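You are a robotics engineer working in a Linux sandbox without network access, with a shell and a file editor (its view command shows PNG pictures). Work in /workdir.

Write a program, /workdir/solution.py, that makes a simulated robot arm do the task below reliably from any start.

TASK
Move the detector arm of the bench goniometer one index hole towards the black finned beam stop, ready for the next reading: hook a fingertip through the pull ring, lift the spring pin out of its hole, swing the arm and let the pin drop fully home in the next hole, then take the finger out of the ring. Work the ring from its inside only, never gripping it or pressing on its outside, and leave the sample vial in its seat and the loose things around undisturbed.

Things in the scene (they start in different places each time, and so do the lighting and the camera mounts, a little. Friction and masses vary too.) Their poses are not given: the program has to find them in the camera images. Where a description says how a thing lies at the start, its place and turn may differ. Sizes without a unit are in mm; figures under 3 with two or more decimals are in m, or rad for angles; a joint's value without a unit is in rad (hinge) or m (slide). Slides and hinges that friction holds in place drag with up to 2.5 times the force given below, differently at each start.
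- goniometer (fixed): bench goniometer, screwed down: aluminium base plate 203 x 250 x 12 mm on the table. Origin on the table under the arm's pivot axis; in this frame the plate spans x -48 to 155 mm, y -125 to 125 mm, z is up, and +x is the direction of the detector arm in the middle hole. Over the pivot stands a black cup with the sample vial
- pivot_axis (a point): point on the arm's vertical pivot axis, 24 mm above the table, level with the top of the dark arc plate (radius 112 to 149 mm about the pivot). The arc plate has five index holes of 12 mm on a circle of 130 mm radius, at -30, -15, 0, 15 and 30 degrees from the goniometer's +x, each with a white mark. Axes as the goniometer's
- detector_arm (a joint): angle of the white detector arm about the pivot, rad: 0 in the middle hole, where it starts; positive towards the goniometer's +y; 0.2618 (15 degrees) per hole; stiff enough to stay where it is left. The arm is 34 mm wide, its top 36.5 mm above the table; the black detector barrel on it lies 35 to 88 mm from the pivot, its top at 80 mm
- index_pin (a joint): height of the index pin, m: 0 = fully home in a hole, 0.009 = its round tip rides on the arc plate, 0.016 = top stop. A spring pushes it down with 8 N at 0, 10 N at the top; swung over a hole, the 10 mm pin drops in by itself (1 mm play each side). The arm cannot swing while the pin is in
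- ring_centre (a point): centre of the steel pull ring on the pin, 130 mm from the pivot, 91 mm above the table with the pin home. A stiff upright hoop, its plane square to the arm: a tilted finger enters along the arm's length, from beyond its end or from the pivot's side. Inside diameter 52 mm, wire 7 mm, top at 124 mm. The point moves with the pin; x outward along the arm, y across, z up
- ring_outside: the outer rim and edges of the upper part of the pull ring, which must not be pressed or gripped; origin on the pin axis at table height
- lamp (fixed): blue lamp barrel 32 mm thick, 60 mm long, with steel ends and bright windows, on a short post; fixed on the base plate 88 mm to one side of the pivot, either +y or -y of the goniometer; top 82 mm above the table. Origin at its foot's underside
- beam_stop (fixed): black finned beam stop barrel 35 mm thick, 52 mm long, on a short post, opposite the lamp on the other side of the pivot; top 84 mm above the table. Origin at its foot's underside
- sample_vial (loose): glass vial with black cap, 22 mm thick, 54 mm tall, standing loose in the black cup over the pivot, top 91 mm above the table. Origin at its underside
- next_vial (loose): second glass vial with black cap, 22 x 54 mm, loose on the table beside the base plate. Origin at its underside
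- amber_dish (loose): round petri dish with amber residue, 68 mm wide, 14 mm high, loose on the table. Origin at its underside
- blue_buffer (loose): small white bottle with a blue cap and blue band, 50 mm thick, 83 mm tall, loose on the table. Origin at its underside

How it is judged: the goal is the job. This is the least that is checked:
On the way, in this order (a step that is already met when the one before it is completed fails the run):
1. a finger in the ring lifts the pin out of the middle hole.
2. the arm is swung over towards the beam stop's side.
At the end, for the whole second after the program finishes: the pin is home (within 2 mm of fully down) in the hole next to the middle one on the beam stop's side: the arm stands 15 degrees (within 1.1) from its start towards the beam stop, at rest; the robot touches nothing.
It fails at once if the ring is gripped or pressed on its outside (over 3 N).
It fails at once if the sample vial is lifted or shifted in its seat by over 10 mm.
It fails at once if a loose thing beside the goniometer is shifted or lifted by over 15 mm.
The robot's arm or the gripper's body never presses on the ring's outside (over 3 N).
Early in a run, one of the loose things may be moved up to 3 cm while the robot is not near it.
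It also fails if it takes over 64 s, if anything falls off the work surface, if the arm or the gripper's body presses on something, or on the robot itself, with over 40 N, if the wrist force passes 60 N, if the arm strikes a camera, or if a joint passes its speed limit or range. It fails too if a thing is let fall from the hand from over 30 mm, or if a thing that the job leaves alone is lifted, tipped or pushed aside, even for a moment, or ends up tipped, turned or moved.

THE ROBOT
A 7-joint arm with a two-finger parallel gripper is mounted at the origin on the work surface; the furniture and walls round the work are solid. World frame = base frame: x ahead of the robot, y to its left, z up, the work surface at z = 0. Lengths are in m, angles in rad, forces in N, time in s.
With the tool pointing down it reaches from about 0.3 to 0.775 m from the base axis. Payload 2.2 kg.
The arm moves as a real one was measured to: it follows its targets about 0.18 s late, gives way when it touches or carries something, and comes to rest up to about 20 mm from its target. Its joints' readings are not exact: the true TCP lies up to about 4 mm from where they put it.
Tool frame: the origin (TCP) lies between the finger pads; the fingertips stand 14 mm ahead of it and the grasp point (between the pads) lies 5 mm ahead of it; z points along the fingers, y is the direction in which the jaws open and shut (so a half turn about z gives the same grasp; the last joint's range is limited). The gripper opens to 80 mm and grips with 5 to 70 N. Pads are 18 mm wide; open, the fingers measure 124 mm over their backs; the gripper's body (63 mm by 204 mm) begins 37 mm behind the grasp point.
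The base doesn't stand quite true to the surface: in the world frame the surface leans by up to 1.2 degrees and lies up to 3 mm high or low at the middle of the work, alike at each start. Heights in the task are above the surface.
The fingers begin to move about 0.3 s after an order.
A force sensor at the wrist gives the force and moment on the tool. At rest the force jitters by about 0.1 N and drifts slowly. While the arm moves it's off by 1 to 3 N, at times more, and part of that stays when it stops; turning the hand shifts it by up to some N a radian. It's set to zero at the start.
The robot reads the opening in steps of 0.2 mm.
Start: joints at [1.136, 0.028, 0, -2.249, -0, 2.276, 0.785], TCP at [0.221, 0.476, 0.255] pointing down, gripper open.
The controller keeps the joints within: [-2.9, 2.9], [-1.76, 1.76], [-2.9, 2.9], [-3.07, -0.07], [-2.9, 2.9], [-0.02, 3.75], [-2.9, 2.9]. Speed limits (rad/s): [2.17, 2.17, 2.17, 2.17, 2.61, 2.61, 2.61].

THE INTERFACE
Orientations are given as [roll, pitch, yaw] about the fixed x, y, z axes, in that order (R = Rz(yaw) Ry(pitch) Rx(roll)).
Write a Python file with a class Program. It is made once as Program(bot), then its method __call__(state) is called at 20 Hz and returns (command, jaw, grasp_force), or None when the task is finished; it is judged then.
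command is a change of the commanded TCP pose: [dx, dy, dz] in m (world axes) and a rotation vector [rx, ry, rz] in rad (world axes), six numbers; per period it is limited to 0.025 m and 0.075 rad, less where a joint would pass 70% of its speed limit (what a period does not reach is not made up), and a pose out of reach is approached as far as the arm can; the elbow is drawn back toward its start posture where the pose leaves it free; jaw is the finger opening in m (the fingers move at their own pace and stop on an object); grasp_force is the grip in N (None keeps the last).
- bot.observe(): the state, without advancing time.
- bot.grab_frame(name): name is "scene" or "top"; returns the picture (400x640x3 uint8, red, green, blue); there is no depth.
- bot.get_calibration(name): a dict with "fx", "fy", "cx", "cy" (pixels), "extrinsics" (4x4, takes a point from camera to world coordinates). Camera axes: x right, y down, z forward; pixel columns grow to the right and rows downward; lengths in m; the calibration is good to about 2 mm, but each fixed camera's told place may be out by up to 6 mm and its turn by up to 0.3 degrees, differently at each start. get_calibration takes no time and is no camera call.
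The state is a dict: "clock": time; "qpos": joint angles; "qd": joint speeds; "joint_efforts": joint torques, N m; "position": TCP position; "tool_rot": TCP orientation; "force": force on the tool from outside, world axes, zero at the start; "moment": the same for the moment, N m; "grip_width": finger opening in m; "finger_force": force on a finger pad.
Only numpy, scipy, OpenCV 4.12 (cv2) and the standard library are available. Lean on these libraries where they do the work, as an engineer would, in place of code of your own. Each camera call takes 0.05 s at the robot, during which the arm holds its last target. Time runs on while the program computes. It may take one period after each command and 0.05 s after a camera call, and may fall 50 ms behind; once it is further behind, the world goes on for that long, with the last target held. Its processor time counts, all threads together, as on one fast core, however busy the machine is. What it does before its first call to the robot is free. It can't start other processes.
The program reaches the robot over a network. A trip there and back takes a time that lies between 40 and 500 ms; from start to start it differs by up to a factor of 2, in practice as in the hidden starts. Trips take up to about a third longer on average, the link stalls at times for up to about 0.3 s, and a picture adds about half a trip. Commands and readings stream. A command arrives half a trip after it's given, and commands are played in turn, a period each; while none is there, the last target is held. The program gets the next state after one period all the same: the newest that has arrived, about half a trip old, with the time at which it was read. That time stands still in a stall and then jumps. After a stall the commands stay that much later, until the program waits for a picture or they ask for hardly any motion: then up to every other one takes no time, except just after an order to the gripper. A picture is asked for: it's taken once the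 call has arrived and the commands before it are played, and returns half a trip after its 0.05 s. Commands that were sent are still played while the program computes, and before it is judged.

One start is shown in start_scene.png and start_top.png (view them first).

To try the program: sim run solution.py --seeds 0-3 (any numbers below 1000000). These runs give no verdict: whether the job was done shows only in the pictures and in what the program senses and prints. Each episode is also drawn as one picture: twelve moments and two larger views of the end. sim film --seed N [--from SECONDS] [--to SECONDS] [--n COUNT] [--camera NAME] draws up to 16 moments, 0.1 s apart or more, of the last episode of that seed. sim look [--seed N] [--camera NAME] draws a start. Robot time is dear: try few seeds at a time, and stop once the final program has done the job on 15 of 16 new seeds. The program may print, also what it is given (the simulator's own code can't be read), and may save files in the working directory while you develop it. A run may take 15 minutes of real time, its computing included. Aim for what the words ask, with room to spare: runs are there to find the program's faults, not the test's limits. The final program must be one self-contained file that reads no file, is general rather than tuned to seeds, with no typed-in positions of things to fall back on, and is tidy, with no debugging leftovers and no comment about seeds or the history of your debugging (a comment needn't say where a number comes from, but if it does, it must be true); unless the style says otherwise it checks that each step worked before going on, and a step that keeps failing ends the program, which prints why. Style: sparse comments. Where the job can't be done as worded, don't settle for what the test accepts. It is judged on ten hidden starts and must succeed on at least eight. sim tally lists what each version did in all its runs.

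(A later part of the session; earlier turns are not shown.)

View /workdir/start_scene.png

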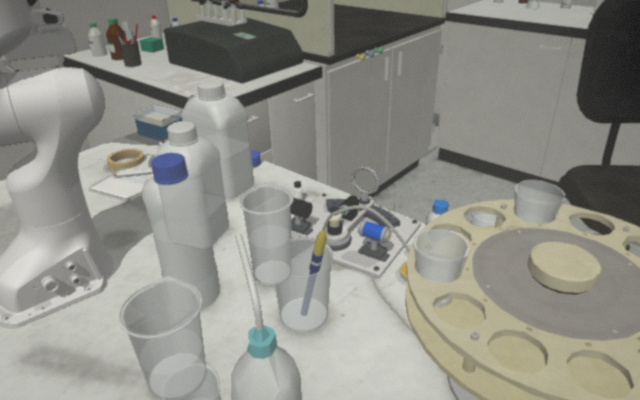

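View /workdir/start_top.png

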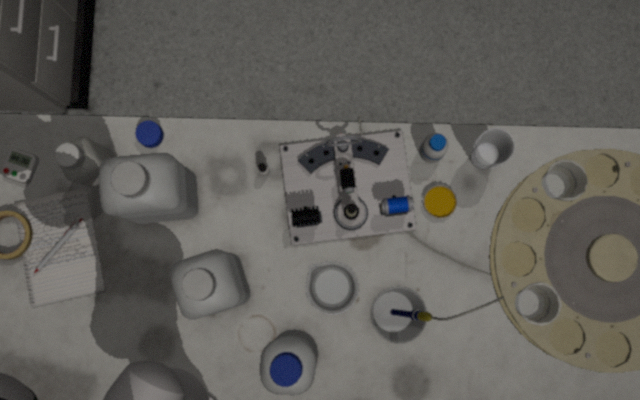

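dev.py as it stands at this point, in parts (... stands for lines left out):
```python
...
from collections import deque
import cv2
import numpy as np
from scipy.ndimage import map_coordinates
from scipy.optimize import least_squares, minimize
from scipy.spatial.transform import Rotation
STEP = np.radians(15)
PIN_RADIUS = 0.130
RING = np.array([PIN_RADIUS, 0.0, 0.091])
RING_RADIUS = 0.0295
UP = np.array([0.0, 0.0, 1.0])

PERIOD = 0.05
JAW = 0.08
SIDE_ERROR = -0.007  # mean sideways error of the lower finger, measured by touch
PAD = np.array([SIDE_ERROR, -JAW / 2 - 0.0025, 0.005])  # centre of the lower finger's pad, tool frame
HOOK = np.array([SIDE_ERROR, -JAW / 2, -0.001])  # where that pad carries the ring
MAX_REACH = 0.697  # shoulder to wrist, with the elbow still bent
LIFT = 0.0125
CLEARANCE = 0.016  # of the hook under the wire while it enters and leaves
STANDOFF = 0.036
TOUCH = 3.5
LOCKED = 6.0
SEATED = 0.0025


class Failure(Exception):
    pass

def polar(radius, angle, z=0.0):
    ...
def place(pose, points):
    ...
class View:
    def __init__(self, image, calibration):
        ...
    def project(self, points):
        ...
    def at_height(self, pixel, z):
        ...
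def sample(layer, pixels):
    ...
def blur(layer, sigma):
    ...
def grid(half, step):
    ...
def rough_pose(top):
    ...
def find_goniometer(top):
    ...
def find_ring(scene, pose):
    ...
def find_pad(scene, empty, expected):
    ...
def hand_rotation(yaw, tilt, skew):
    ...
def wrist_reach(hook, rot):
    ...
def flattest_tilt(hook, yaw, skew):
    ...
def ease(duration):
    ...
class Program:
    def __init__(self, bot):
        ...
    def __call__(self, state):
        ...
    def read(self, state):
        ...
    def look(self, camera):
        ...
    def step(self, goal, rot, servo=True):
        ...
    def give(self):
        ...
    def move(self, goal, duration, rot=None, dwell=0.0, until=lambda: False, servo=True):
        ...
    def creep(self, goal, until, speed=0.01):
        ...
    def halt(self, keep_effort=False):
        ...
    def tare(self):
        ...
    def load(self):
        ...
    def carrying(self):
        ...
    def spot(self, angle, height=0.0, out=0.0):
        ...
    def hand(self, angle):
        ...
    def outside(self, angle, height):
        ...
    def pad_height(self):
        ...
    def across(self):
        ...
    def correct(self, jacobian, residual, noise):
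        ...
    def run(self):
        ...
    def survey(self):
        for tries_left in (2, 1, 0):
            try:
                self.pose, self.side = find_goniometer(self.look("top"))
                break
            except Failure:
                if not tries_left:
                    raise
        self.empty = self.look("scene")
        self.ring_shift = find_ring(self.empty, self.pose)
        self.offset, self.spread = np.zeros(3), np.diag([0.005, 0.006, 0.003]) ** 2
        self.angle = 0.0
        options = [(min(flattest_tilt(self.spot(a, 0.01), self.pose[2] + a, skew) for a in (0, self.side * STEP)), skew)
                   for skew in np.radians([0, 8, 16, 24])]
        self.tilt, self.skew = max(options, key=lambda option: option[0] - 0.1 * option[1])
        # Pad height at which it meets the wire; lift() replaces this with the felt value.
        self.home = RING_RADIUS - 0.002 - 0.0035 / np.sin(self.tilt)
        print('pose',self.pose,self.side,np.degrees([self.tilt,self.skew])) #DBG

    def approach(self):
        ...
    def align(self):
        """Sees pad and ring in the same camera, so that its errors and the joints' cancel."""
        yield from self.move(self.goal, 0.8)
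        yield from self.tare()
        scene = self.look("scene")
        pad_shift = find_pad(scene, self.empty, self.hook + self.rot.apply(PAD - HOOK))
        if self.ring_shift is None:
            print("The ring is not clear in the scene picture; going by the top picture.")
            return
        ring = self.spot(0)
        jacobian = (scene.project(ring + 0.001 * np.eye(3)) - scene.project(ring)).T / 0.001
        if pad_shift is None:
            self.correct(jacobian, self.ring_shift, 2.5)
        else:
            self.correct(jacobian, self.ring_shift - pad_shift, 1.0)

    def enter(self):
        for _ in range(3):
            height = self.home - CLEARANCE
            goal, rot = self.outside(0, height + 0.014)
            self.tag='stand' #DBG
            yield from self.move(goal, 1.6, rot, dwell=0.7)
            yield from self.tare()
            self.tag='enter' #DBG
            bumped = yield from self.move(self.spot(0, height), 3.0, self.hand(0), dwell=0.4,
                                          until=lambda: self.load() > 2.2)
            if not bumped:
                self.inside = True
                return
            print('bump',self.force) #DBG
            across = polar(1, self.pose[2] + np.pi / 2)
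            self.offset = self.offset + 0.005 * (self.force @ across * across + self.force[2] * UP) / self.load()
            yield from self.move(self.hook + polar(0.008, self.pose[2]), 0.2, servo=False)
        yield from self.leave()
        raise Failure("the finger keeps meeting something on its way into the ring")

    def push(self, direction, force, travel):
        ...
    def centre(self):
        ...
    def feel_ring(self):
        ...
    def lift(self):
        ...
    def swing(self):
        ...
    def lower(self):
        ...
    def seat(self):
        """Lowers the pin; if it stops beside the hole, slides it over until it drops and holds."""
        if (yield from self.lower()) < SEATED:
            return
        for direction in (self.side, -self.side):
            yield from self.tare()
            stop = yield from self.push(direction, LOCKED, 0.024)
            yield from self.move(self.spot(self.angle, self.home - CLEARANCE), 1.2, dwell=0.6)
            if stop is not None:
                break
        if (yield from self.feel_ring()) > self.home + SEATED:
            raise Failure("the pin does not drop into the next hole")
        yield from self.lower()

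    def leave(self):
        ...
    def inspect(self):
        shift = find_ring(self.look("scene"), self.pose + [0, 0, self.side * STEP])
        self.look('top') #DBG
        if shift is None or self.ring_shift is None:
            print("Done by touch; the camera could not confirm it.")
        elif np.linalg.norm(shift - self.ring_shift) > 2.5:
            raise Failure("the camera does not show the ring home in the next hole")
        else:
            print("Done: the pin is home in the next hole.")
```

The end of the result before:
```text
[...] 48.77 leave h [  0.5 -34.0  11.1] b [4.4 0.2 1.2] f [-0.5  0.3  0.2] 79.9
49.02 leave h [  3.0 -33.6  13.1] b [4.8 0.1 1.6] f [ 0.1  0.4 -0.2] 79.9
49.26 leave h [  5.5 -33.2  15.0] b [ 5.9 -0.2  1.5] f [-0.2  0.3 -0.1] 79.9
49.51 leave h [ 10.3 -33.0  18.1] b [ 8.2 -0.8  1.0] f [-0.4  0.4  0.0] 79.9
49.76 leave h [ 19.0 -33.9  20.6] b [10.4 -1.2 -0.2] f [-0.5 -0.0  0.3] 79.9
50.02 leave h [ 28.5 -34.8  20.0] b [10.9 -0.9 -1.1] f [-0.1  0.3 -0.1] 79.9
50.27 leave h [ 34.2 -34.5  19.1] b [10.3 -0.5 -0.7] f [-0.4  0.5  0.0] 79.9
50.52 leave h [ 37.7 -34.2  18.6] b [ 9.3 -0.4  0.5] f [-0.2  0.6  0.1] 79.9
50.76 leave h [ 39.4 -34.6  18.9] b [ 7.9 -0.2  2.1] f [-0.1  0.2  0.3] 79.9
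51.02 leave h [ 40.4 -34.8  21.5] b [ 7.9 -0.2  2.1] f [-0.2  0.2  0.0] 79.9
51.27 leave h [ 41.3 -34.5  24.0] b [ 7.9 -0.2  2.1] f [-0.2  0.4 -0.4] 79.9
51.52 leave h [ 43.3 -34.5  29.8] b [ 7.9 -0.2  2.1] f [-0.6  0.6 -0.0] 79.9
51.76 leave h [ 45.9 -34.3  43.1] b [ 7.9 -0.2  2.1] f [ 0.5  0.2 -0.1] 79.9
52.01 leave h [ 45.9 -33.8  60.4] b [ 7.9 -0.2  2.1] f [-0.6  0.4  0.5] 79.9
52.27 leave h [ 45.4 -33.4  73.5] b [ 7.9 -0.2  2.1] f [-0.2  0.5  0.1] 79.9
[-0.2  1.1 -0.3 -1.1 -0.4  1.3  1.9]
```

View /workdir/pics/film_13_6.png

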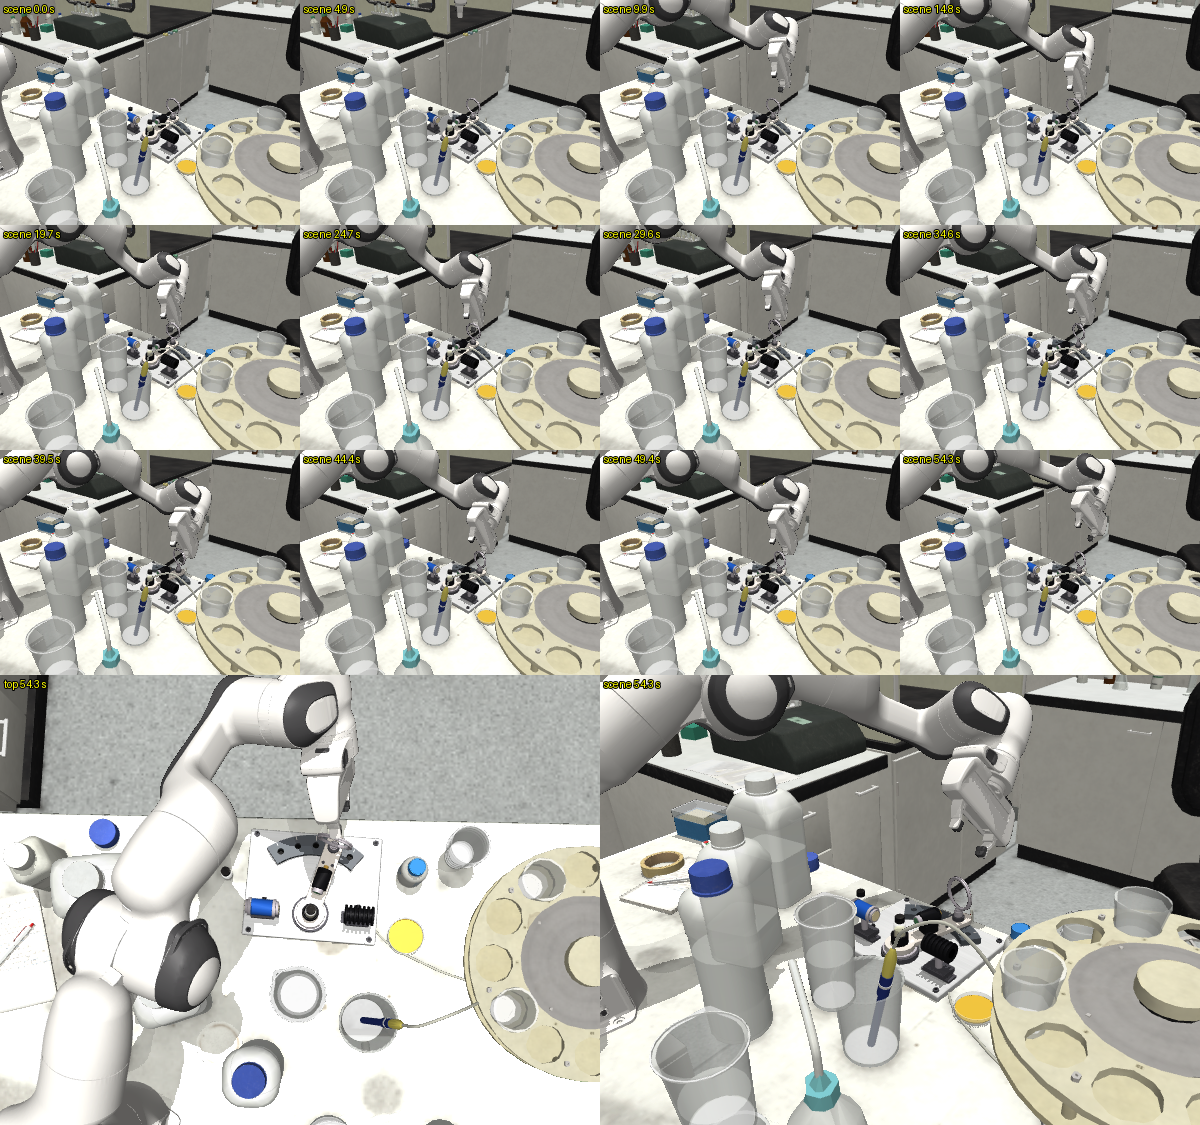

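```bash
cd /workdir; python3 - <<'E'
s=open('dev.py').read()
def rep(a,b):
    global s
    assert a in s,a
    s=s.replace(a,b)
rep("-JAW / 2, -0.001]","-JAW / 2, -0.003]")
rep("LOCKED = 6.0","LOCKED = 8.0")
rep("option[0] - 0.1 * option[1])","(min(option[0], np.radians(53)), -option[1]))")
rep("self.home + SEATED:","self.home + 1.5 * SEATED:")
rep("            print('bump',self.force) #DBG\n            across = polar(1, self.pose[2] + np.pi / 2)\n",'            print("The finger met something on its way in; backing off.")\n            across = self.across()\n')
rep("            return\n        for direction in",'            return\n        print("The pin stopped short of home; sliding it over the hole.")\n        for direction in')
rep("        if pad_shift is None:\n",'        if pad_shift is None:\n            print("The finger pad is not clear in the scene picture.")\n')
rep("            if found:\n                self.correct",'            if found:\n                print(f"Ring felt {500 * (left + right):+.1f} mm to the side of where it was seen.")\n                self.correct')
rep('''        if (yield from self.lower()) < SEATED:
''','''        height = yield from self.lower()
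        print(f"Pin came to rest {1000 * height:+.1f} mm from its starting height.")
        if height < SEATED:
''')
rep('print("The pin stopped short of home; sliding it over the hole.")\n        ','')
rep('print("Done: the pin is home in the next hole.")','print(f"Done: the ring is seen {np.linalg.norm(shift - self.ring_shift):.1f} px from home in the next hole.")')
open('dev.py','w').write(s)
open('solution.py','w').write(''.join(l for l in s.splitlines(True) if '#DBG' not in l))
E
cat solution.py; sim run solution.py --seeds 100-105
```

```text
"""Indexes the goniometer's detector arm one hole towards the beam stop by its pull ring."""
from collections import deque

import cv2
import numpy as np
from scipy.ndimage import map_coordinates
from scipy.optimize import least_squares, minimize
from scipy.spatial.transform import Rotation

STEP = np.radians(15)
PIN_RADIUS = 0.130
RING = np.array([PIN_RADIUS, 0.0, 0.091])
RING_RADIUS = 0.0295
UP = np.array([0.0, 0.0, 1.0])

PERIOD = 0.05
JAW = 0.08
SIDE_ERROR = -0.007  # mean sideways error of the lower finger, measured by touch
PAD = np.array([SIDE_ERROR, -JAW / 2 - 0.0025, 0.005])  # centre of the lower finger's pad, tool frame
HOOK = np.array([SIDE_ERROR, -JAW / 2, -0.003])  # where that pad carries the ring
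MAX_REACH = 0.697  # shoulder to wrist, with the elbow still bent
LIFT = 0.0125
CLEARANCE = 0.016  # of the hook under the wire while it enters and leaves
STANDOFF = 0.036
TOUCH = 3.5
LOCKED = 8.0
SEATED = 0.0025


class Failure(Exception):
    pass


def polar(radius, angle, z=0.0):
    return np.array([radius * np.cos(angle), radius * np.sin(angle), z])


def place(pose, points):
    """Goniometer frame to world; pose is (x, y, yaw)."""
    c, s = np.cos(pose[2]), np.sin(pose[2])
    return np.asarray(points) @ np.array([[c, s, 0], [-s, c, 0], [0, 0, 1]]) + [pose[0], pose[1], 0]


class View:
    def __init__(self, image, calibration):
        self.rgb = image.astype(np.float32)
        self.log = np.log(self.rgb.mean(axis=2) + 8)
        extrinsics = np.asarray(calibration["extrinsics"])
        self.rot, self.eye = extrinsics[:3, :3], extrinsics[:3, 3]
        self.focal = np.array([calibration["fx"], calibration["fy"]])
        self.centre = np.array([calibration["cx"], calibration["cy"]])

    def project(self, points):
        p = (points - self.eye) @ self.rot
        return p[..., :2] / p[..., 2:] * self.focal + self.centre

    def at_height(self, pixel, z):
        ray = self.rot @ np.append((pixel - self.centre) / self.focal, 1)
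        return self.eye + ray * (z - self.eye[2]) / ray[2]


def sample(layer, pixels):
    return map_coordinates(layer, [pixels[..., 1], pixels[..., 0]], order=1, mode="nearest")


def blur(layer, sigma):
    return cv2.GaussianBlur(layer, (0, 0), sigma)


def grid(half, step):
    ticks = np.arange(-half, half + step / 2, step)
    return np.stack(np.meshgrid(ticks, ticks), axis=-1).reshape(-1, 2)


def rough_pose(top):
    """Tries each blue blob as the lamp and scores the pattern of dark parts around it."""
    r, g, b = cv2.split(blur(top.rgb, 1))
    _, _, stats, blobs = cv2.connectedComponentsWithStats((b > 1.3 * r + 12).astype(np.uint8))
    smooth = blur(top.log, 1.5)
    arc = np.radians([-30, -22, -15, 15, 22, 30])
    light = [polar(0.095, a, 0.012) for a in np.radians([-50, -35, 35, 50])]
    light += [[x, y, 0.012] for x in (0.07, 0.125) for y in (-0.108, 0.108)]
    best = (0.0, None, 0)
    for blob in blobs[(stats[:, 4] > 100) & (stats[:, 4] < 700)]:
        lamp = top.at_height(blob, 0.068)
        for side in (-1, 1):
            dark = [polar(PIN_RADIUS, a, 0.024) for a in arc]
            dark += [[0, 0, 0.08], [0.055, 0, 0.07], [0.075, 0, 0.07], [0, side * 0.078, 0.07], [0, side * 0.098, 0.07]]
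            model = np.array(dark + light)
            poses = [np.append((lamp + polar(side * 0.088, yaw + np.pi / 2))[:2], yaw)
                     for yaw in np.radians(np.arange(-90, 90, 1.5))]
            shade = sample(smooth, top.project(np.array([place(p, model) for p in poses])))
            contrast = np.median(shade[:, len(dark):], axis=1, keepdims=True) - shade[:, :len(dark)]
            score = np.tanh(contrast / 0.4).mean(axis=1)
            if score.max() > best[0]:
                best = (score.max(), poses[score.argmax()], side)
    if best[0] < 0.45:
        raise Failure("the goniometer is not in the top picture")
    return best[1:]


def find_goniometer(top):
    """Returns the pose, fitted to the index holes and corner screws, and the beam stop's side."""
    pose, side = rough_pose(top)
    marks = np.array([polar(PIN_RADIUS, k * STEP, 0.022) for k in (-2, -1, 1, 2)]
                     + [[x, y, 0.014] for x in (-0.038, 0.145) for y in (-0.113, 0.113)])
    dots = blur(cv2.morphologyEx(blur(top.log, 0.7), cv2.MORPH_BLACKHAT,
                                 cv2.getStructuringElement(cv2.MORPH_ELLIPSE, (9, 9))), 1.2)
    shifts = grid(6, 1)[:, None]
    trials = np.concatenate([top.project(place(pose + [0, 0, turn], marks)) + shifts
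                             for turn in np.radians(np.arange(-6, 6.1, 1))])
    pixels = trials[np.minimum(sample(dots, trials), 0.4).sum(axis=1).argmax()]
    near = pixels[:, None] + grid(2, 0.2)
    response = sample(dots, near)
    weight = np.maximum(response - 0.8 * response.max(axis=1, keepdims=True), 1e-9)[..., None]
    pixels = (near * weight).sum(axis=1) / weight.sum(axis=1)
    fit = least_squares(lambda p: (top.project(place(p, marks)) - pixels).ravel(), pose, loss="soft_l1", f_scale=0.7)
    found = (np.linalg.norm(fit.fun.reshape(-1, 2), axis=1) < 1.6) & (response.max(axis=1) > 0.08)
    if found.sum() < 6:
        raise Failure("the goniometer's holes and screws do not fit its outline")
    return fit.x, side


def find_ring(scene, pose):
    """Pixel offset of the ring from where the pose puts it, or None."""
    angles = np.radians(np.arange(-150, 151, 6))
    spokes = np.column_stack([0 * angles, np.sin(angles), np.cos(angles)])
    wire = scene.project(place(pose, RING + RING_RADIUS * spokes))
    normal = np.gradient(wire, axis=0)[:, ::-1] * [1, -1]
    normal *= 3 / np.linalg.norm(normal, axis=1, keepdims=True)
    shifts = grid(14, 0.5)
    pixels = wire + shifts[:, None]
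    rgb = np.log(blur(scene.rgb, 0.8) + 8)
    score = 0
    for layer, scale, polarities in ((rgb.mean(axis=2), 0.1, (1, -1)), (rgb[..., 2] - rgb[..., 1], 0.04, (1,))):
        sides = np.array([sample(layer, pixels + k * normal) for k in (1, -1)])
        steps = sample(layer, pixels) - sides
        ridge = np.max([(k * steps).min(axis=0) for k in polarities], axis=0)
        score = score + np.tanh(np.maximum(ridge, 0) / scale).mean(axis=1)
    shift = shifts[score.argmax()]
    rival = score[np.linalg.norm(shifts - shift, axis=1) > 5].max()
    return shift if score.max() > 1.3 * rival else None


def find_pad(scene, empty, expected):
    """Pixel offset of the black finger pad from where the joints put it, or None."""
    shifts = grid(10, 0.5)
    pixel = scene.project(expected)
    blob = np.minimum(blur(scene.log, 7) - blur(scene.log, 2.5), blur(empty.log - scene.log, 2.5))
    score = sample(blob, pixel + shifts)
    if score.max() < 0.12:
        return None
    near = grid(8, 0.5)
    near = near[np.linalg.norm(near, axis=1) < 8] + shifts[score.argmax()]
    shade = sample(scene.log, pixel + near)
    dark, light = np.percentile(shade, [5, 75])
    return near[shade < 0.35 * dark + 0.65 * light].mean(axis=0)


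def hand_rotation(yaw, tilt, skew):
    """Fingers point down and in along the arm, one above the other."""
    return Rotation.from_euler("ZYZ", [yaw, np.pi + tilt, -np.pi / 2]) * Rotation.from_euler("y", skew)


def wrist_reach(hook, rot):
    axis = rot.apply(UP)
    offset = hook - rot.apply(HOOK) - 0.2056 * axis - 0.333 * UP
    along = offset @ axis
    return np.hypot(along, np.linalg.norm(offset - along * axis) - 0.088)


def flattest_tilt(hook, yaw, skew):
    for tilt in np.radians(np.arange(58, 29, -2)):
        if wrist_reach(hook, hand_rotation(yaw, tilt, skew)) < MAX_REACH:
            break
    return tilt


def ease(duration):
    count = max(2, round(duration / PERIOD))
    return (1 - np.cos(np.pi * np.arange(1, count + 1) / count)) / 2


class Program:
    def __init__(self, bot):
        self.bot = bot
        self.forces = deque(maxlen=8)
        self.zero = np.zeros(3)
        self.clock = -1.0
        state = bot.observe()
        self.read(state)
        self.sent, self.sent_rot = np.array(state["position"]), self.rot
        self.goal = self.hook
        self.trail = deque([self.goal], maxlen=6)
        self.bias, self.trim = np.zeros(3), np.zeros(3)
        self.inside = False
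        self.script = self.run()

    def __call__(self, state):
        self.read(state)
        try:
            command = next(self.script, None)
        except Failure as failure:
            print(f"Gave up: {failure}.")
            command = None
        return None if command is None else (command, JAW, 40.0)

    def read(self, state):
        self.fresh = state["clock"] > self.clock
        self.clock = state["clock"]
        self.rot = Rotation.from_euler("xyz", state["tool_rot"])
        self.hook = state["position"] + self.rot.apply(HOOK)
        self.forces.append(np.array(state["force"]))
        self.force = np.mean(list(self.forces)[-2:], axis=0) - self.zero

    def look(self, camera):
        return View(self.bot.grab_frame(camera), self.bot.get_calibration(camera))

    def step(self, goal, rot, servo=True):
        """One command for the hook; PI feedback on the delayed goal takes out sag and stiction."""
        if servo and self.fresh:
            error = self.trail[0] - self.hook + self.give()
            self.bias = np.clip(self.bias + 2.0 * PERIOD * error, -0.06, 0.06)
            self.trim += np.clip(0.7 * error - self.trim, -0.001, 0.001)
        self.goal = goal
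        self.trail.append(goal)
        target = goal + self.bias + self.trim - rot.apply(HOOK)
        command = np.concatenate([target - self.sent, (rot * self.sent_rot.inv()).as_rotvec()])
        self.sent, self.sent_rot = target, rot
        return command

    def give(self):
        """In the ring the hook yields to side forces, so the feedback cannot wind up against it."""
        if not self.inside:
            return 0.0
        outward, across = polar(1, self.pose[2] + self.angle), self.across()
        # A slight inward lean under load keeps the wire from sliding down the sloping pad.
        return (self.force @ outward + 0.3 * self.force[2]) / 700 * outward + self.force @ across / 3000 * across

    def move(self, goal, duration, rot=None, dwell=0.0, until=lambda: False, servo=True):
        """Straight move; returns True if `until` cut it short."""
        start, start_rot = self.goal, self.sent_rot
        turn = np.zeros(3) if rot is None else (rot * start_rot.inv()).as_rotvec()
        for s in np.append(ease(duration), np.ones(round(dwell / PERIOD))):
            if until():
                return True
            yield self.step(start + s * (goal - start), Rotation.from_rotvec(s * turn) * start_rot, servo)
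        return False

    def creep(self, goal, until, speed=0.01):
        """Steady move; returns True if `until` cut it short."""
        count = max(2, round(np.linalg.norm(goal - self.goal) / speed / PERIOD))
        for point in [*np.linspace(self.goal, goal, count), *[goal] * 20]:
            if until():
                return True
            yield self.step(point, self.sent_rot)
        return False

    def halt(self, keep_effort=False):
        """Restarts the goal from where the hook is."""
        if keep_effort:
            self.bias = self.bias + self.trim + self.goal - self.hook
        self.goal, self.trim = self.hook, np.zeros(3)
        self.trail.extend([self.goal] * self.trail.maxlen)

    def tare(self):
        yield from self.move(self.goal, 0.5, servo=False)
        self.zero = np.mean(self.forces, axis=0)
        self.force = np.zeros(3)

    def load(self):
        return np.linalg.norm(self.force)

    def carrying(self):
        return self.force[2] < -TOUCH

    def spot(self, angle, height=0.0, out=0.0):
        """A point relative to the ring's centre, with the pin home and the arm at `angle`."""
        return place(self.pose + [0, 0, angle], RING + [out, 0, height]) + self.offset

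    def hand(self, angle):
        return hand_rotation(self.pose[2] + angle, self.tilt, self.skew)

    def outside(self, angle, height):
        """Hook place and hand rotation beyond the arm's end, tilted no more than reach allows."""
        hook, yaw = self.spot(angle, height, STANDOFF), self.pose[2] + angle
        return hook, hand_rotation(yaw, min(self.tilt, flattest_tilt(hook, yaw, self.skew)), self.skew)

    def pad_height(self):
        """Height over the ring's centre at which the sloping pad crosses the ring's plane."""
        offset = self.hook - self.spot(self.angle)
        return offset[2] - offset @ polar(1, self.pose[2] + self.angle) / np.tan(self.tilt)

    def across(self):
        return polar(1, self.pose[2] + self.angle + np.pi / 2)

    def correct(self, jacobian, residual, noise):
        """Kalman update of the ring's place as the joints see it."""
        gain = self.spread @ jacobian.T @ np.linalg.inv(
            jacobian @ self.spread @ jacobian.T + noise ** 2 * np.eye(len(residual)))
        self.offset = self.offset + gain @ residual
        self.spread = self.spread - gain @ jacobian @ self.spread

    def run(self):
        self.survey()
        yield from self.approach()
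        yield from self.enter()
        try:
            yield from self.centre()
            yield from self.lift()
            yield from self.swing()
            yield from self.seat()
        except Failure:
            yield from self.lower()
            yield from self.leave()
            raise
        yield from self.leave()
        self.inspect()

    def survey(self):
        for tries_left in (2, 1, 0):
            try:
                self.pose, self.side = find_goniometer(self.look("top"))
                break
            except Failure:
                if not tries_left:
                    raise
        self.empty = self.look("scene")
        self.ring_shift = find_ring(self.empty, self.pose)
        self.offset, self.spread = np.zeros(3), np.diag([0.005, 0.006, 0.003]) ** 2
        self.angle = 0.0
        options = [(min(flattest_tilt(self.spot(a, 0.01), self.pose[2] + a, skew) for a in (0, self.side * STEP)), skew)
                   for skew in np.radians([0, 8, 16, 24])]
        self.tilt, self.skew = max(options, key=lambda option: (min(option[0], np.radians(53)), -option[1]))
        # Pad height at which it meets the wire; lift() replaces this with the felt value.
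        self.home = RING_RADIUS - 0.002 - 0.0035 / np.sin(self.tilt)

    def approach(self):
        """Arcs round the base above the bottles, then comes down beyond the ring."""
        goal, rot = self.outside(0, 0.065)
        yield from self.move(np.append(self.goal[:2], 0.42), 1.4, servo=False)
        start, start_rot = self.goal, self.sent_rot
        ends = np.array([[np.hypot(p[0], p[1]), np.arctan2(p[1], p[0])] for p in (start, goal)])
        turn = (hand_rotation(self.pose[2] + self.skew, 0, 0) * start_rot.inv()).as_rotvec()[2] % -(2 * np.pi)
        for s in ease(3.5):
            yield self.step(polar(*(ends[0] + s * (ends[1] - ends[0])), start[2]),
                            Rotation.from_rotvec(s * turn * UP) * start_rot, servo=False)
        yield from self.move(goal, 3.0, rot, dwell=0.4, servo=False)
        yield from self.align()

    def align(self):
        """Sees pad and ring in the same camera, so that its errors and the joints' cancel."""
        yield from self.move(self.goal, 0.8)
        yield from self.tare()
        scene = self.look("scene")
        pad_shift = find_pad(scene, self.empty, self.hook + self.rot.apply(PAD - HOOK))
        if self.ring_shift is None:
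            print("The ring is not clear in the scene picture; going by the top picture.")
            return
        ring = self.spot(0)
        jacobian = (scene.project(ring + 0.001 * np.eye(3)) - scene.project(ring)).T / 0.001
        if pad_shift is None:
            print("The finger pad is not clear in the scene picture.")
            self.correct(jacobian, self.ring_shift, 2.5)
        else:
            self.correct(jacobian, self.ring_shift - pad_shift, 1.0)

    def enter(self):
        for _ in range(3):
            height = self.home - CLEARANCE
            goal, rot = self.outside(0, height + 0.014)
            yield from self.move(goal, 1.6, rot, dwell=0.7)
            yield from self.tare()
            bumped = yield from self.move(self.spot(0, height), 3.0, self.hand(0), dwell=0.4,
                                          until=lambda: self.load() > 2.2)
            if not bumped:
                self.inside = True
                return
            print("The finger met something on its way in; backing off.")
            across = self.across()
            self.offset = self.offset + 0.005 * (self.force @ across * across + self.force[2] * UP) / self.load()
            yield from self.move(self.hook + polar(0.008, self.pose[2]), 0.2, servo=False)
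        yield from self.leave()
        raise Failure("the finger keeps meeting something on its way into the ring")

    def push(self, direction, force, travel):
        """Moves sideways inside the ring; returns where it met `force`, or None."""
        across = direction * self.across()
        middle = self.spot(self.angle, self.home - CLEARANCE)
        met = yield from self.creep(middle + travel * across, lambda: self.force @ across < -force)
        self.halt()
        return (self.hook - middle) @ self.across() if met else None

    def centre(self):
        """Touches both inner sides lightly, so that the ring will hang square on the pad."""
        for _ in range(2):
            yield from self.tare()
            left = yield from self.push(1, 1.6, 0.036)
            yield from self.move(self.goal - 0.016 * self.across(), 0.7)
            right = yield from self.push(-1, 1.6, 0.036)
            found = None not in (left, right) and 0.018 < left - right < 0.042
            if found:
                print(f"Ring felt {500 * (left + right):+.1f} mm to the side of where it was seen.")
                self.correct(self.across()[None], [(left + right) / 2], 0.001)
            yield from self.move(self.spot(0, self.home - CLEARANCE), 1.0, dwell=0.3)
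            if found:
                return
        raise Failure("the finger does not feel the ring round it")

    def feel_ring(self):
        """Raises the finger until it bears on the wire, too lightly to lift the pin."""
        yield from self.tare()
        if not (yield from self.creep(self.spot(self.angle, self.home + 0.022), self.carrying)):
            raise Failure("the finger did not meet the ring")
        return self.pad_height()

    def lift(self):
        self.home = yield from self.feel_ring()
        contact = self.hook - self.spot(0)
        self.hold = (contact[2] + LIFT, contact @ polar(1, self.pose[2]))
        yield from self.move(self.spot(0, *self.hold), 0.8, dwell=3.5,
                             until=lambda: self.pad_height() > self.home + LIFT - 0.001 or self.load() > 22)
        if self.pad_height() < self.home + 0.010 or not self.carrying():
            raise Failure("the pin did not come out of its hole")

    def swing(self):
        for s in np.append(ease(4.0), np.ones(16)):
            self.angle = s * self.side * STEP
            yield self.step(self.spot(self.angle, *self.hold), self.hand(self.angle))
            if self.load() > 28:
                raise Failure("the detector arm does not swing")

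    def lower(self):
        """Lets the ring down; returns how high the pin stood when its load left the finger."""
        middle = self.spot(self.angle, self.home - CLEARANCE)
        yield from self.creep(middle, lambda: not self.carrying(), speed=0.007)
        height = self.pad_height() - self.home
        self.halt(keep_effort=True)
        yield from self.move(middle, 1.5, dwell=0.4)
        return height

    def seat(self):
        """Lowers the pin; if it stops beside the hole, slides it over until it drops and holds."""
        height = yield from self.lower()
        print(f"Pin came to rest {1000 * height:+.1f} mm from its starting height.")
        if height < SEATED:
            return
        for direction in (self.side, -self.side):
            yield from self.tare()
            stop = yield from self.push(direction, LOCKED, 0.024)
            yield from self.move(self.spot(self.angle, self.home - CLEARANCE), 1.2, dwell=0.6)
            if stop is not None:
                break
        if (yield from self.feel_ring()) > self.home + 1.5 * SEATED:
            raise Failure("the pin does not drop into the next hole")
        yield from self.lower()

    def leave(self):
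        self.inside = False
        height = self.home - CLEARANCE
        goal, rot = self.outside(self.angle, height + 0.010)
        yield from self.move(goal, 2.2, rot, dwell=0.3)
        goal, rot = self.outside(self.angle, 0.08)
        yield from self.move(goal, 1.3, rot, dwell=0.4, servo=False)

    def inspect(self):
        shift = find_ring(self.look("scene"), self.pose + [0, 0, self.side * STEP])
        if shift is None or self.ring_shift is None:
            print("Done by touch; the camera could not confirm it.")
        elif np.linalg.norm(shift - self.ring_shift) > 2.5:
            raise Failure("the camera does not show the ring home in the next hole")
        else:
            print(f"Done: the ring is seen {np.linalg.norm(shift - self.ring_shift):.1f} px from home in the next hole.")
seed 100: ran (42.41 s, 0.05 s of it while the program computed)
  peaks (forces smoothed over 0.04 s; joint_speed as a share of its limit): {'wrist_N': 11.61, 'joint_speed': 0.25}
  printed:
    Ring felt -1.2 mm to the side of where it was seen.
    Pin came to rest -1.2 mm from its starting height.
    Done: the ring is seen 0.7 px from home in the next hole.
seed 101: ran (43.41 s, 0.06 s of it while the program computed)
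  peaks (forces smoothed over 0.04 s; joint_speed as a share of its limit): {'wrist_N': 11.22, 'joint_speed': 0.25}
  printed:
    Ring felt -2.8 mm to the side of where it was seen.
    Pin came to rest +0.9 mm from its starting height.
    Done: the ring is seen 0.5 px from home in the next hole.
seed 102: ran (41.75 s, 0.11 s of it while the program computed)
  peaks (forces smoothed over 0.04 s; joint_speed as a share of its limit): {'wrist_N': 10.94, 'joint_speed': 0.25}
  printed:
    Ring felt -7.7 mm to the side of where it was seen.
    Pin came to rest +0.7 mm from its starting height.
    Done: the ring is seen 0.5 px from home in the next hole.
seed 103: ran (42.53 s, 0.05 s of it while the program computed)
  peaks (forces smoothed over 0.04 s; joint_speed as a share of its limit): {'wrist_N': 13.86, 'joint_speed': 0.24}
  printed:
    Ring felt -6.4 mm to the side of where it was seen.
    Pin came to rest -1.1 mm from its starting height.
    Done: the ring is seen 0.5 px from home in the next hole.
seed 104: ran (42.72 s)
  peaks (forces smoothed over 0.04 s; joint_speed as a share of its limit): {'wrist_N': 11.6, 'joint_speed': 0.25}
  printed:
    Ring felt -1.1 mm to the side of where it was seen.
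    Pin came to rest -1.0 mm from its starting height.
    Done: the ring is seen 0.7 px from home in the next hole.
seed 105: ran (42.05 s)
  peaks (forces smoothed over 0.04 s; joint_speed as a share of its limit): {'wrist_N': 11.03, 'joint_speed': 0.23}
  printed:
    Ring felt -8.7 mm to the side of where it was seen.
    Pin came to rest +1.0 mm from its starting height.
    Done: the ring is seen 1.0 px from home in the next hole.
seed 100 drawn, picture: /workdir/pics/film_20_100.png
seed 101 drawn, picture: /workdir/pics/film_20_101.png
seed 102 drawn, picture: /workdir/pics/film_20_102.png
seed 103 drawn, picture: /workdir/pics/film_20_103.png
seed 104 drawn, picture: /workdir/pics/film_20_104.png
seed 105 drawn, picture: /workdir/pics/film_20_105.png
6 run
```

```bash
cd /workdir; python3 - <<'E'
s=open('solution.py').read()
def rep(a,b):
    global s
    assert a in s,a
    s=s.replace(a,b)
rep("least_squares, minimize","least_squares")
i=s.index("SIDE_ERROR =");j=s.index("MAX_REACH =")
s=s[:i]+'''# Points on the lower finger, tool frame; x takes out the mean sideways error found by touch.
PAD = np.array([-0.007, -JAW / 2 - 0.0025, 0.005])  # the pad as the camera sees it
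HOOK = np.array([-0.010, -JAW / 2, -0.003])  # where it carries the ring
'''+s[j:]
rep("r, g, b = cv2","r, _, b = cv2")
rep("""            dark += [[0, 0, 0.08], [0.055, 0, 0.07], [0.075, 0, 0.07], [0, side * 0.078, 0.07], [0, side * 0.098, 0.07]]
""","""            dark += [[0, 0, 0.08], [0.055, 0, 0.07], [0.075, 0, 0.07]]
            dark += [[0, side * y, 0.07] for y in (0.078, 0.098)]
""")
rep("        options = [(min","        # The hand is skewed towards the base only as far as reach demands.\n        options = [(min")
open('solution.py','w').write(s)
E
sim run solution.py --seeds 200-207 | grep -v drawn
```

```text
seed 200: ran (42.71 s, 0.05 s of it while the program computed)
  peaks (forces smoothed over 0.04 s; joint_speed as a share of its limit): {'wrist_N': 12.17, 'joint_speed': 0.27}
  printed:
    Ring felt +4.1 mm to the side of where it was seen.
    Pin came to rest -1.6 mm from its starting height.
    Done: the ring is seen 0.5 px from home in the next hole.
seed 201: ran (43.36 s, 0.05 s of it while the program computed)
  peaks (forces smoothed over 0.04 s; joint_speed as a share of its limit): {'wrist_N': 11.96, 'joint_speed': 0.26}
  printed:
    Ring felt +3.3 mm to the side of where it was seen.
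    Pin came to rest -1.5 mm from its starting height.
    Done: the ring is seen 1.4 px from home in the next hole.
seed 202: ran (41.76 s, 0.05 s of it while the program computed)
  peaks (forces smoothed over 0.04 s; joint_speed as a share of its limit): {'wrist_N': 10.93, 'joint_speed': 0.23}
  printed:
    Ring felt -1.8 mm to the side of where it was seen.
    Pin came to rest +1.2 mm from its starting height.
    Done: the ring is seen 1.0 px from home in the next hole.
seed 203: ran (42.33 s)
  peaks (forces smoothed over 0.04 s; joint_speed as a share of its limit): {'wrist_N': 11.77, 'joint_speed': 0.26}
  printed:
    Ring felt -1.4 mm to the side of where it was seen.
    Pin came to rest -2.0 mm from its starting height.
    Done: the ring is seen 0.0 px from home in the next hole.
seed 204: ran (43.34 s)
  peaks (forces smoothed over 0.04 s; joint_speed as a share of its limit): {'wrist_N': 12.83, 'joint_speed': 0.23}
  printed:
    Ring felt -2.0 mm to the side of where it was seen.
    Pin came to rest -1.6 mm from its starting height.
    Done: the ring is seen 0.0 px from home in the next hole.
seed 205: ran (42.28 s, 0.12 s of it while the program computed)
  peaks (forces smoothed over 0.04 s; joint_speed as a share of its limit): {'wrist_N': 12.08, 'joint_speed': 0.25}
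  printed:
    Ring felt -1.4 mm to the side of where it was seen.
    Pin came to rest -1.6 mm from its starting height.
    Done: the ring is seen 0.0 px from home in the next hole.
seed 206: ran (42.75 s, 0.11 s of it while the program computed)
  peaks (forces smoothed over 0.04 s; joint_speed as a share of its limit): {'wrist_N': 11.28, 'joint_speed': 0.26}
  printed:
    Ring felt +0.7 mm to the side of where it was seen.
    Pin came to rest +0.9 mm from its starting height.
    Done: the ring is seen 0.5 px from home in the next hole.
seed 207: ran (42.87 s, 0.11 s of it while the program computed)
  peaks (forces smoothed over 0.04 s; joint_speed as a share of its limit): {'wrist_N': 11.26, 'joint_speed': 0.23}
  printed:
    Ring felt +1.7 mm to the side of where it was seen.
    Pin came to rest +1.4 mm from its starting height.
    Done: the ring is seen 0.5 px from home in the next hole.
8 run
```

```bash
cd /workdir; sim run solution.py --seeds 208-215 | grep -v drawn; python3 -c "
import cv2,glob,numpy as np
T=[cv2.resize(cv2.imread(glob.glob(f'pics/film_*_{s}.png')[0])[755:1035,110:490],None,fx=1.3,fy=1.3) for s in range(200,216)]
cv2.imwrite('z.png',np.vstack([np.hstack(T[i:i+4]) for i in range(0,16,4)]))"; sim tally
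```

View /workdir/z.png

```text
seed 208: ran (42.81 s)
  peaks (forces smoothed over 0.04 s; joint_speed as a share of its limit): {'wrist_N': 10.76, 'joint_speed': 0.26}
  printed:
    Ring felt +0.0 mm to the side of where it was seen.
    Pin came to rest +1.5 mm from its starting height.
    Done: the ring is seen 0.7 px from home in the next hole.
seed 209: ran (43.83 s, 0.06 s of it while the program computed)
  peaks (forces smoothed over 0.04 s; joint_speed as a share of its limit): {'wrist_N': 11.36, 'joint_speed': 0.26}
  printed:
    Ring felt +1.3 mm to the side of where it was seen.
    Pin came to rest +1.4 mm from its starting height.
    Done: the ring is seen 0.7 px from home in the next hole.
seed 210: ran (44.05 s)
  peaks (forces smoothed over 0.04 s; joint_speed as a share of its limit): {'wrist_N': 11.14, 'joint_speed': 0.24}
  printed:
    Ring felt +2.9 mm to the side of where it was seen.
    Pin came to rest +1.1 mm from its starting height.
    Done: the ring is seen 0.7 px from home in the next hole.
seed 211: ran (43.63 s, 0.06 s of it while the program computed)
  peaks (forces smoothed over 0.04 s; joint_speed as a share of its limit): {'wrist_N': 14.2, 'joint_speed': 0.24}
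  printed:
    Ring felt +0.5 mm to the side of where it was seen.
    Pin came to rest -1.7 mm from its starting height.
    Done: the ring is seen 0.7 px from home in the next hole.
seed 212: ran (42.39 s, 0.12 s of it while the program computed)
  peaks (forces smoothed over 0.04 s; joint_speed as a share of its limit): {'wrist_N': 11.0, 'joint_speed': 0.24}
  printed:
    Ring felt -1.2 mm to the side of where it was seen.
    Pin came to rest +1.1 mm from its starting height.
    Done: the ring is seen 0.7 px from home in the next hole.
seed 213: ran (44.05 s, 0.12 s of it while the program computed)
  peaks (forces smoothed over 0.04 s; joint_speed as a share of its limit): {'wrist_N': 13.96, 'joint_speed': 0.23}
  printed:
    Ring felt +0.1 mm to the side of where it was seen.
    Pin came to rest -1.7 mm from its starting height.
    Done: the ring is seen 0.0 px from home in the next hole.
seed 214: ran (43.42 s)
  peaks (forces smoothed over 0.04 s; joint_speed as a share of its limit): {'wrist_N': 11.09, 'joint_speed': 0.24}
  printed:
    Ring felt +1.5 mm to the side of where it was seen.
    Pin came to rest +1.0 mm from its starting height.
    Done: the ring is seen 0.7 px from home in the next hole.
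seed 215: ran (44.21 s)
  peaks (forces smoothed over 0.04 s; joint_speed as a share of its limit): {'wrist_N': 13.98, 'joint_speed': 0.26}
  printed:
    Ring felt +3.0 mm to the side of where it was seen.
    Pin came to rest -1.3 mm from its starting height.
    Done: the ring is seen 0.5 px from home in the next hole.
8 run
version 1, probe.py: 3 runs, on seeds 0-2; peak wrist force 0 N, highest fall 0 mm, largest shift of a thing to be left alone 0 mm
version 2, t1.py: 1 runs, on seeds 0; peak wrist force 1 N, highest fall 0 mm, largest shift of a thing to be left alone 0 mm
version 3, dev.py: 1 runs, on seeds 0; peak wrist force 10 N, highest fall 0 mm, largest shift of a thing to be left alone 0 mm
version 4, dev.py: 1 runs, on seeds 0; peak wrist force 11 N, highest fall 0 mm, largest shift of a thing to be left alone 0 mm
version 5, dev.py: 1 runs, on seeds 0; peak wrist force 11 N, highest fall 0 mm, largest shift of a thing to be left alone 0 mm
version 6, dev.py: 4 runs, on seeds 1-4; peak wrist force 22 N, highest fall 0 mm, largest shift of a thing to be left alone 0 mm
version 7, dev.py: 1 runs, on seeds 4; peak wrist force 11 N, highest fall 0 mm, largest shift of a thing to be left alone 0 mm
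version 8, under.py: 1 runs, on seeds 6; peak wrist force 14 N, highest fall 0 mm, largest shift of a thing to be left alone 0 mm
version 9, over.py: 1 runs, on seeds 11; peak wrist force 12 N, highest fall 0 mm, largest shift of a thing to be left alone 0 mm
version 10, solution.py: 6 runs, on seeds 100-105; peak wrist force 14 N, highest fall 0 mm, largest shift of a thing to be left alone 0 mm
version 11, solution.py as it stands: 16 runs, on seeds 200-215; peak wrist force 14 N, highest fall 0 mm, largest shift of a thing to be left alone 0 mm
```

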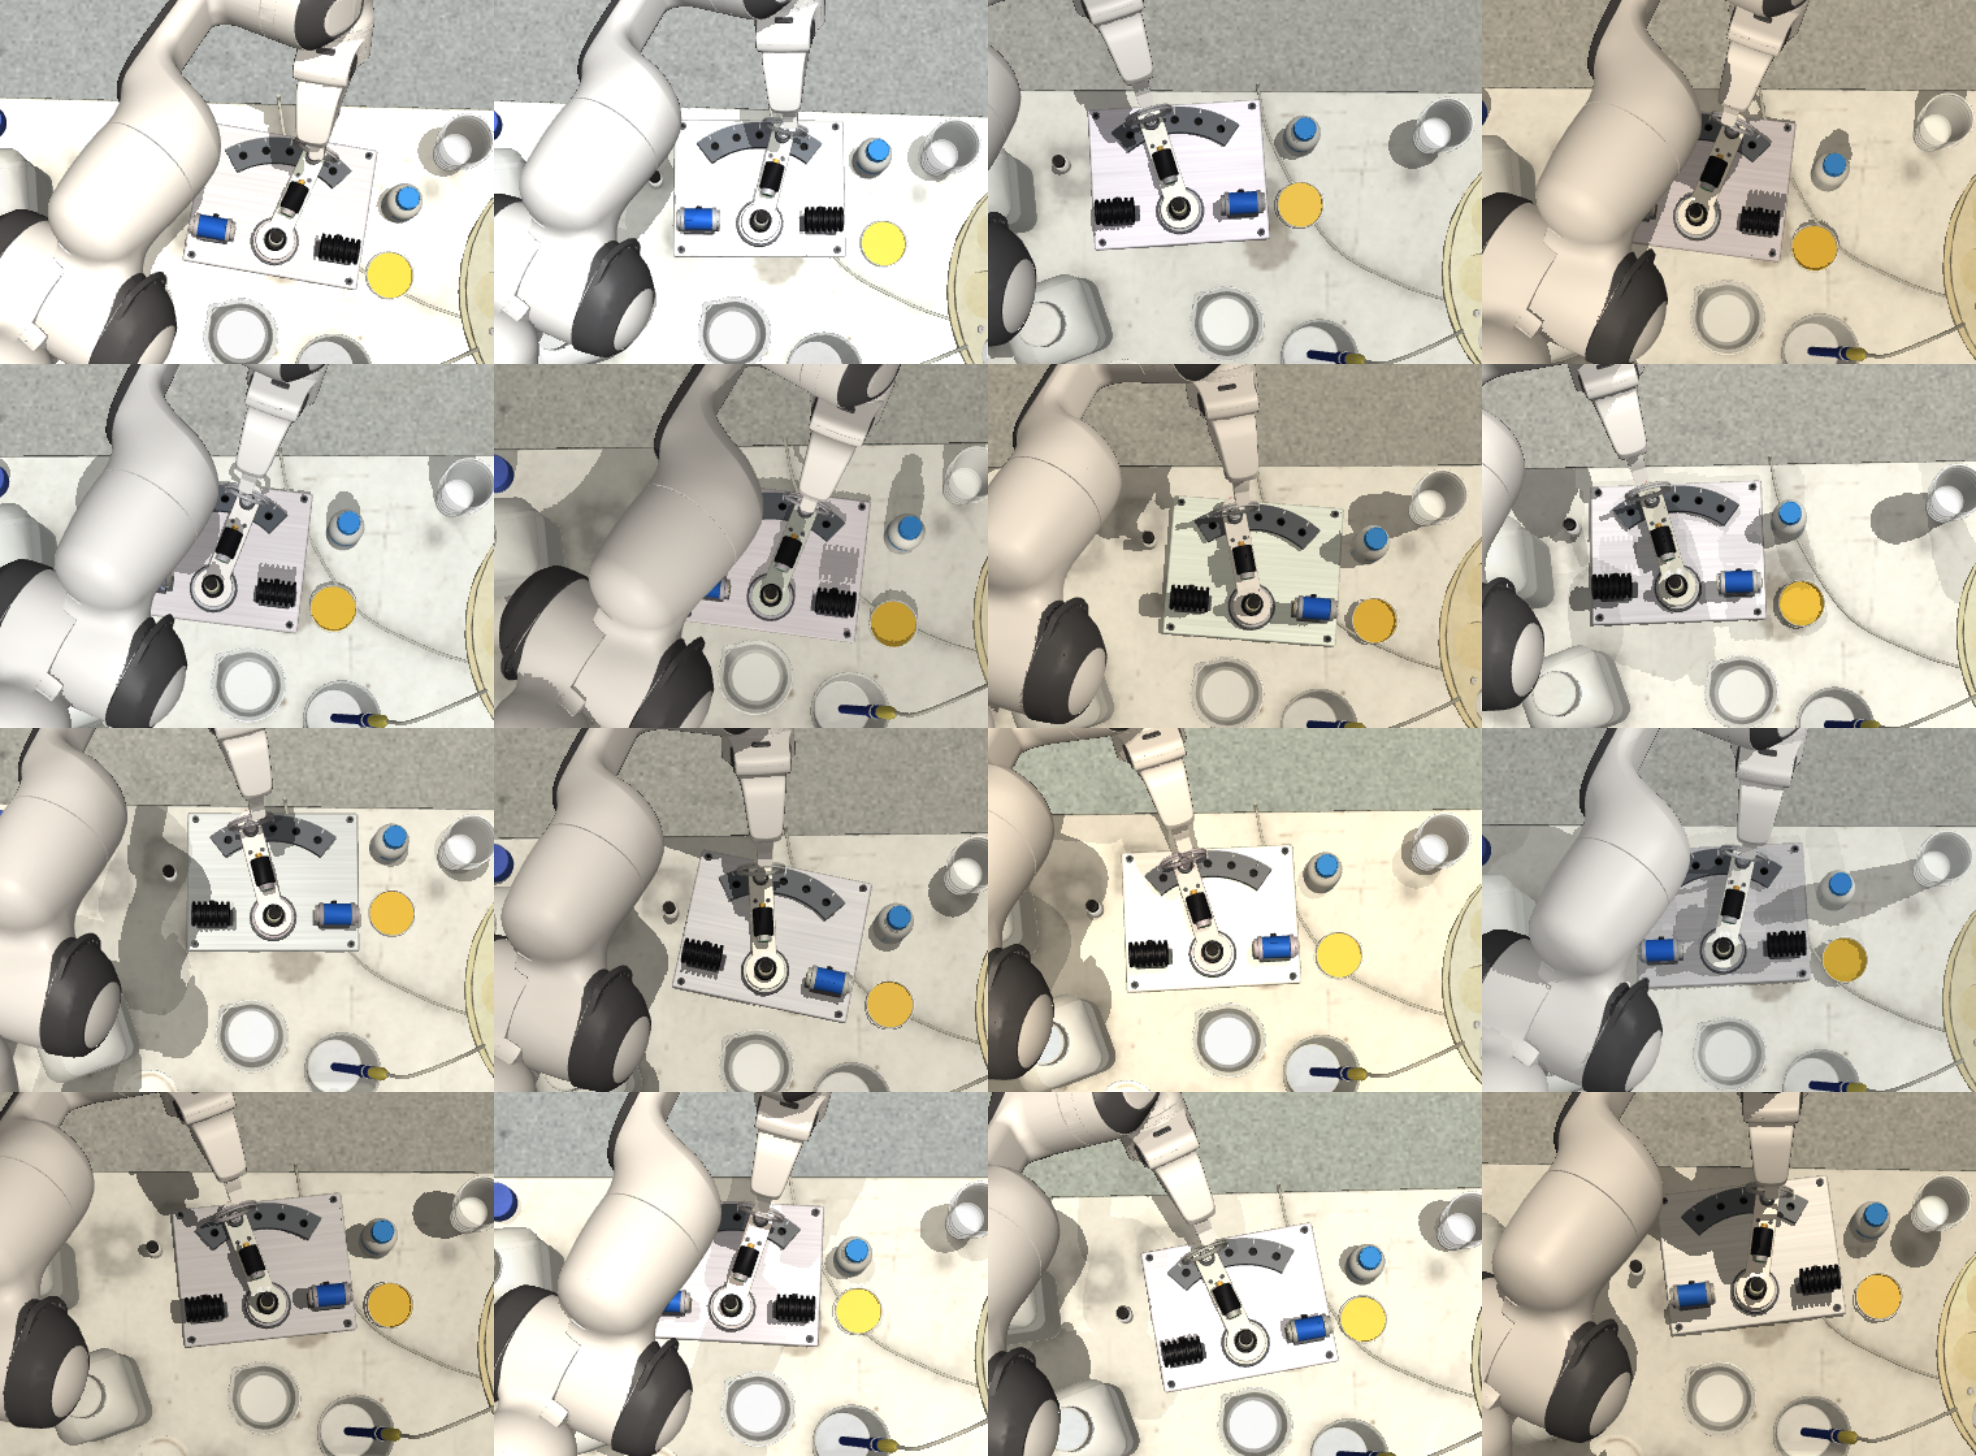

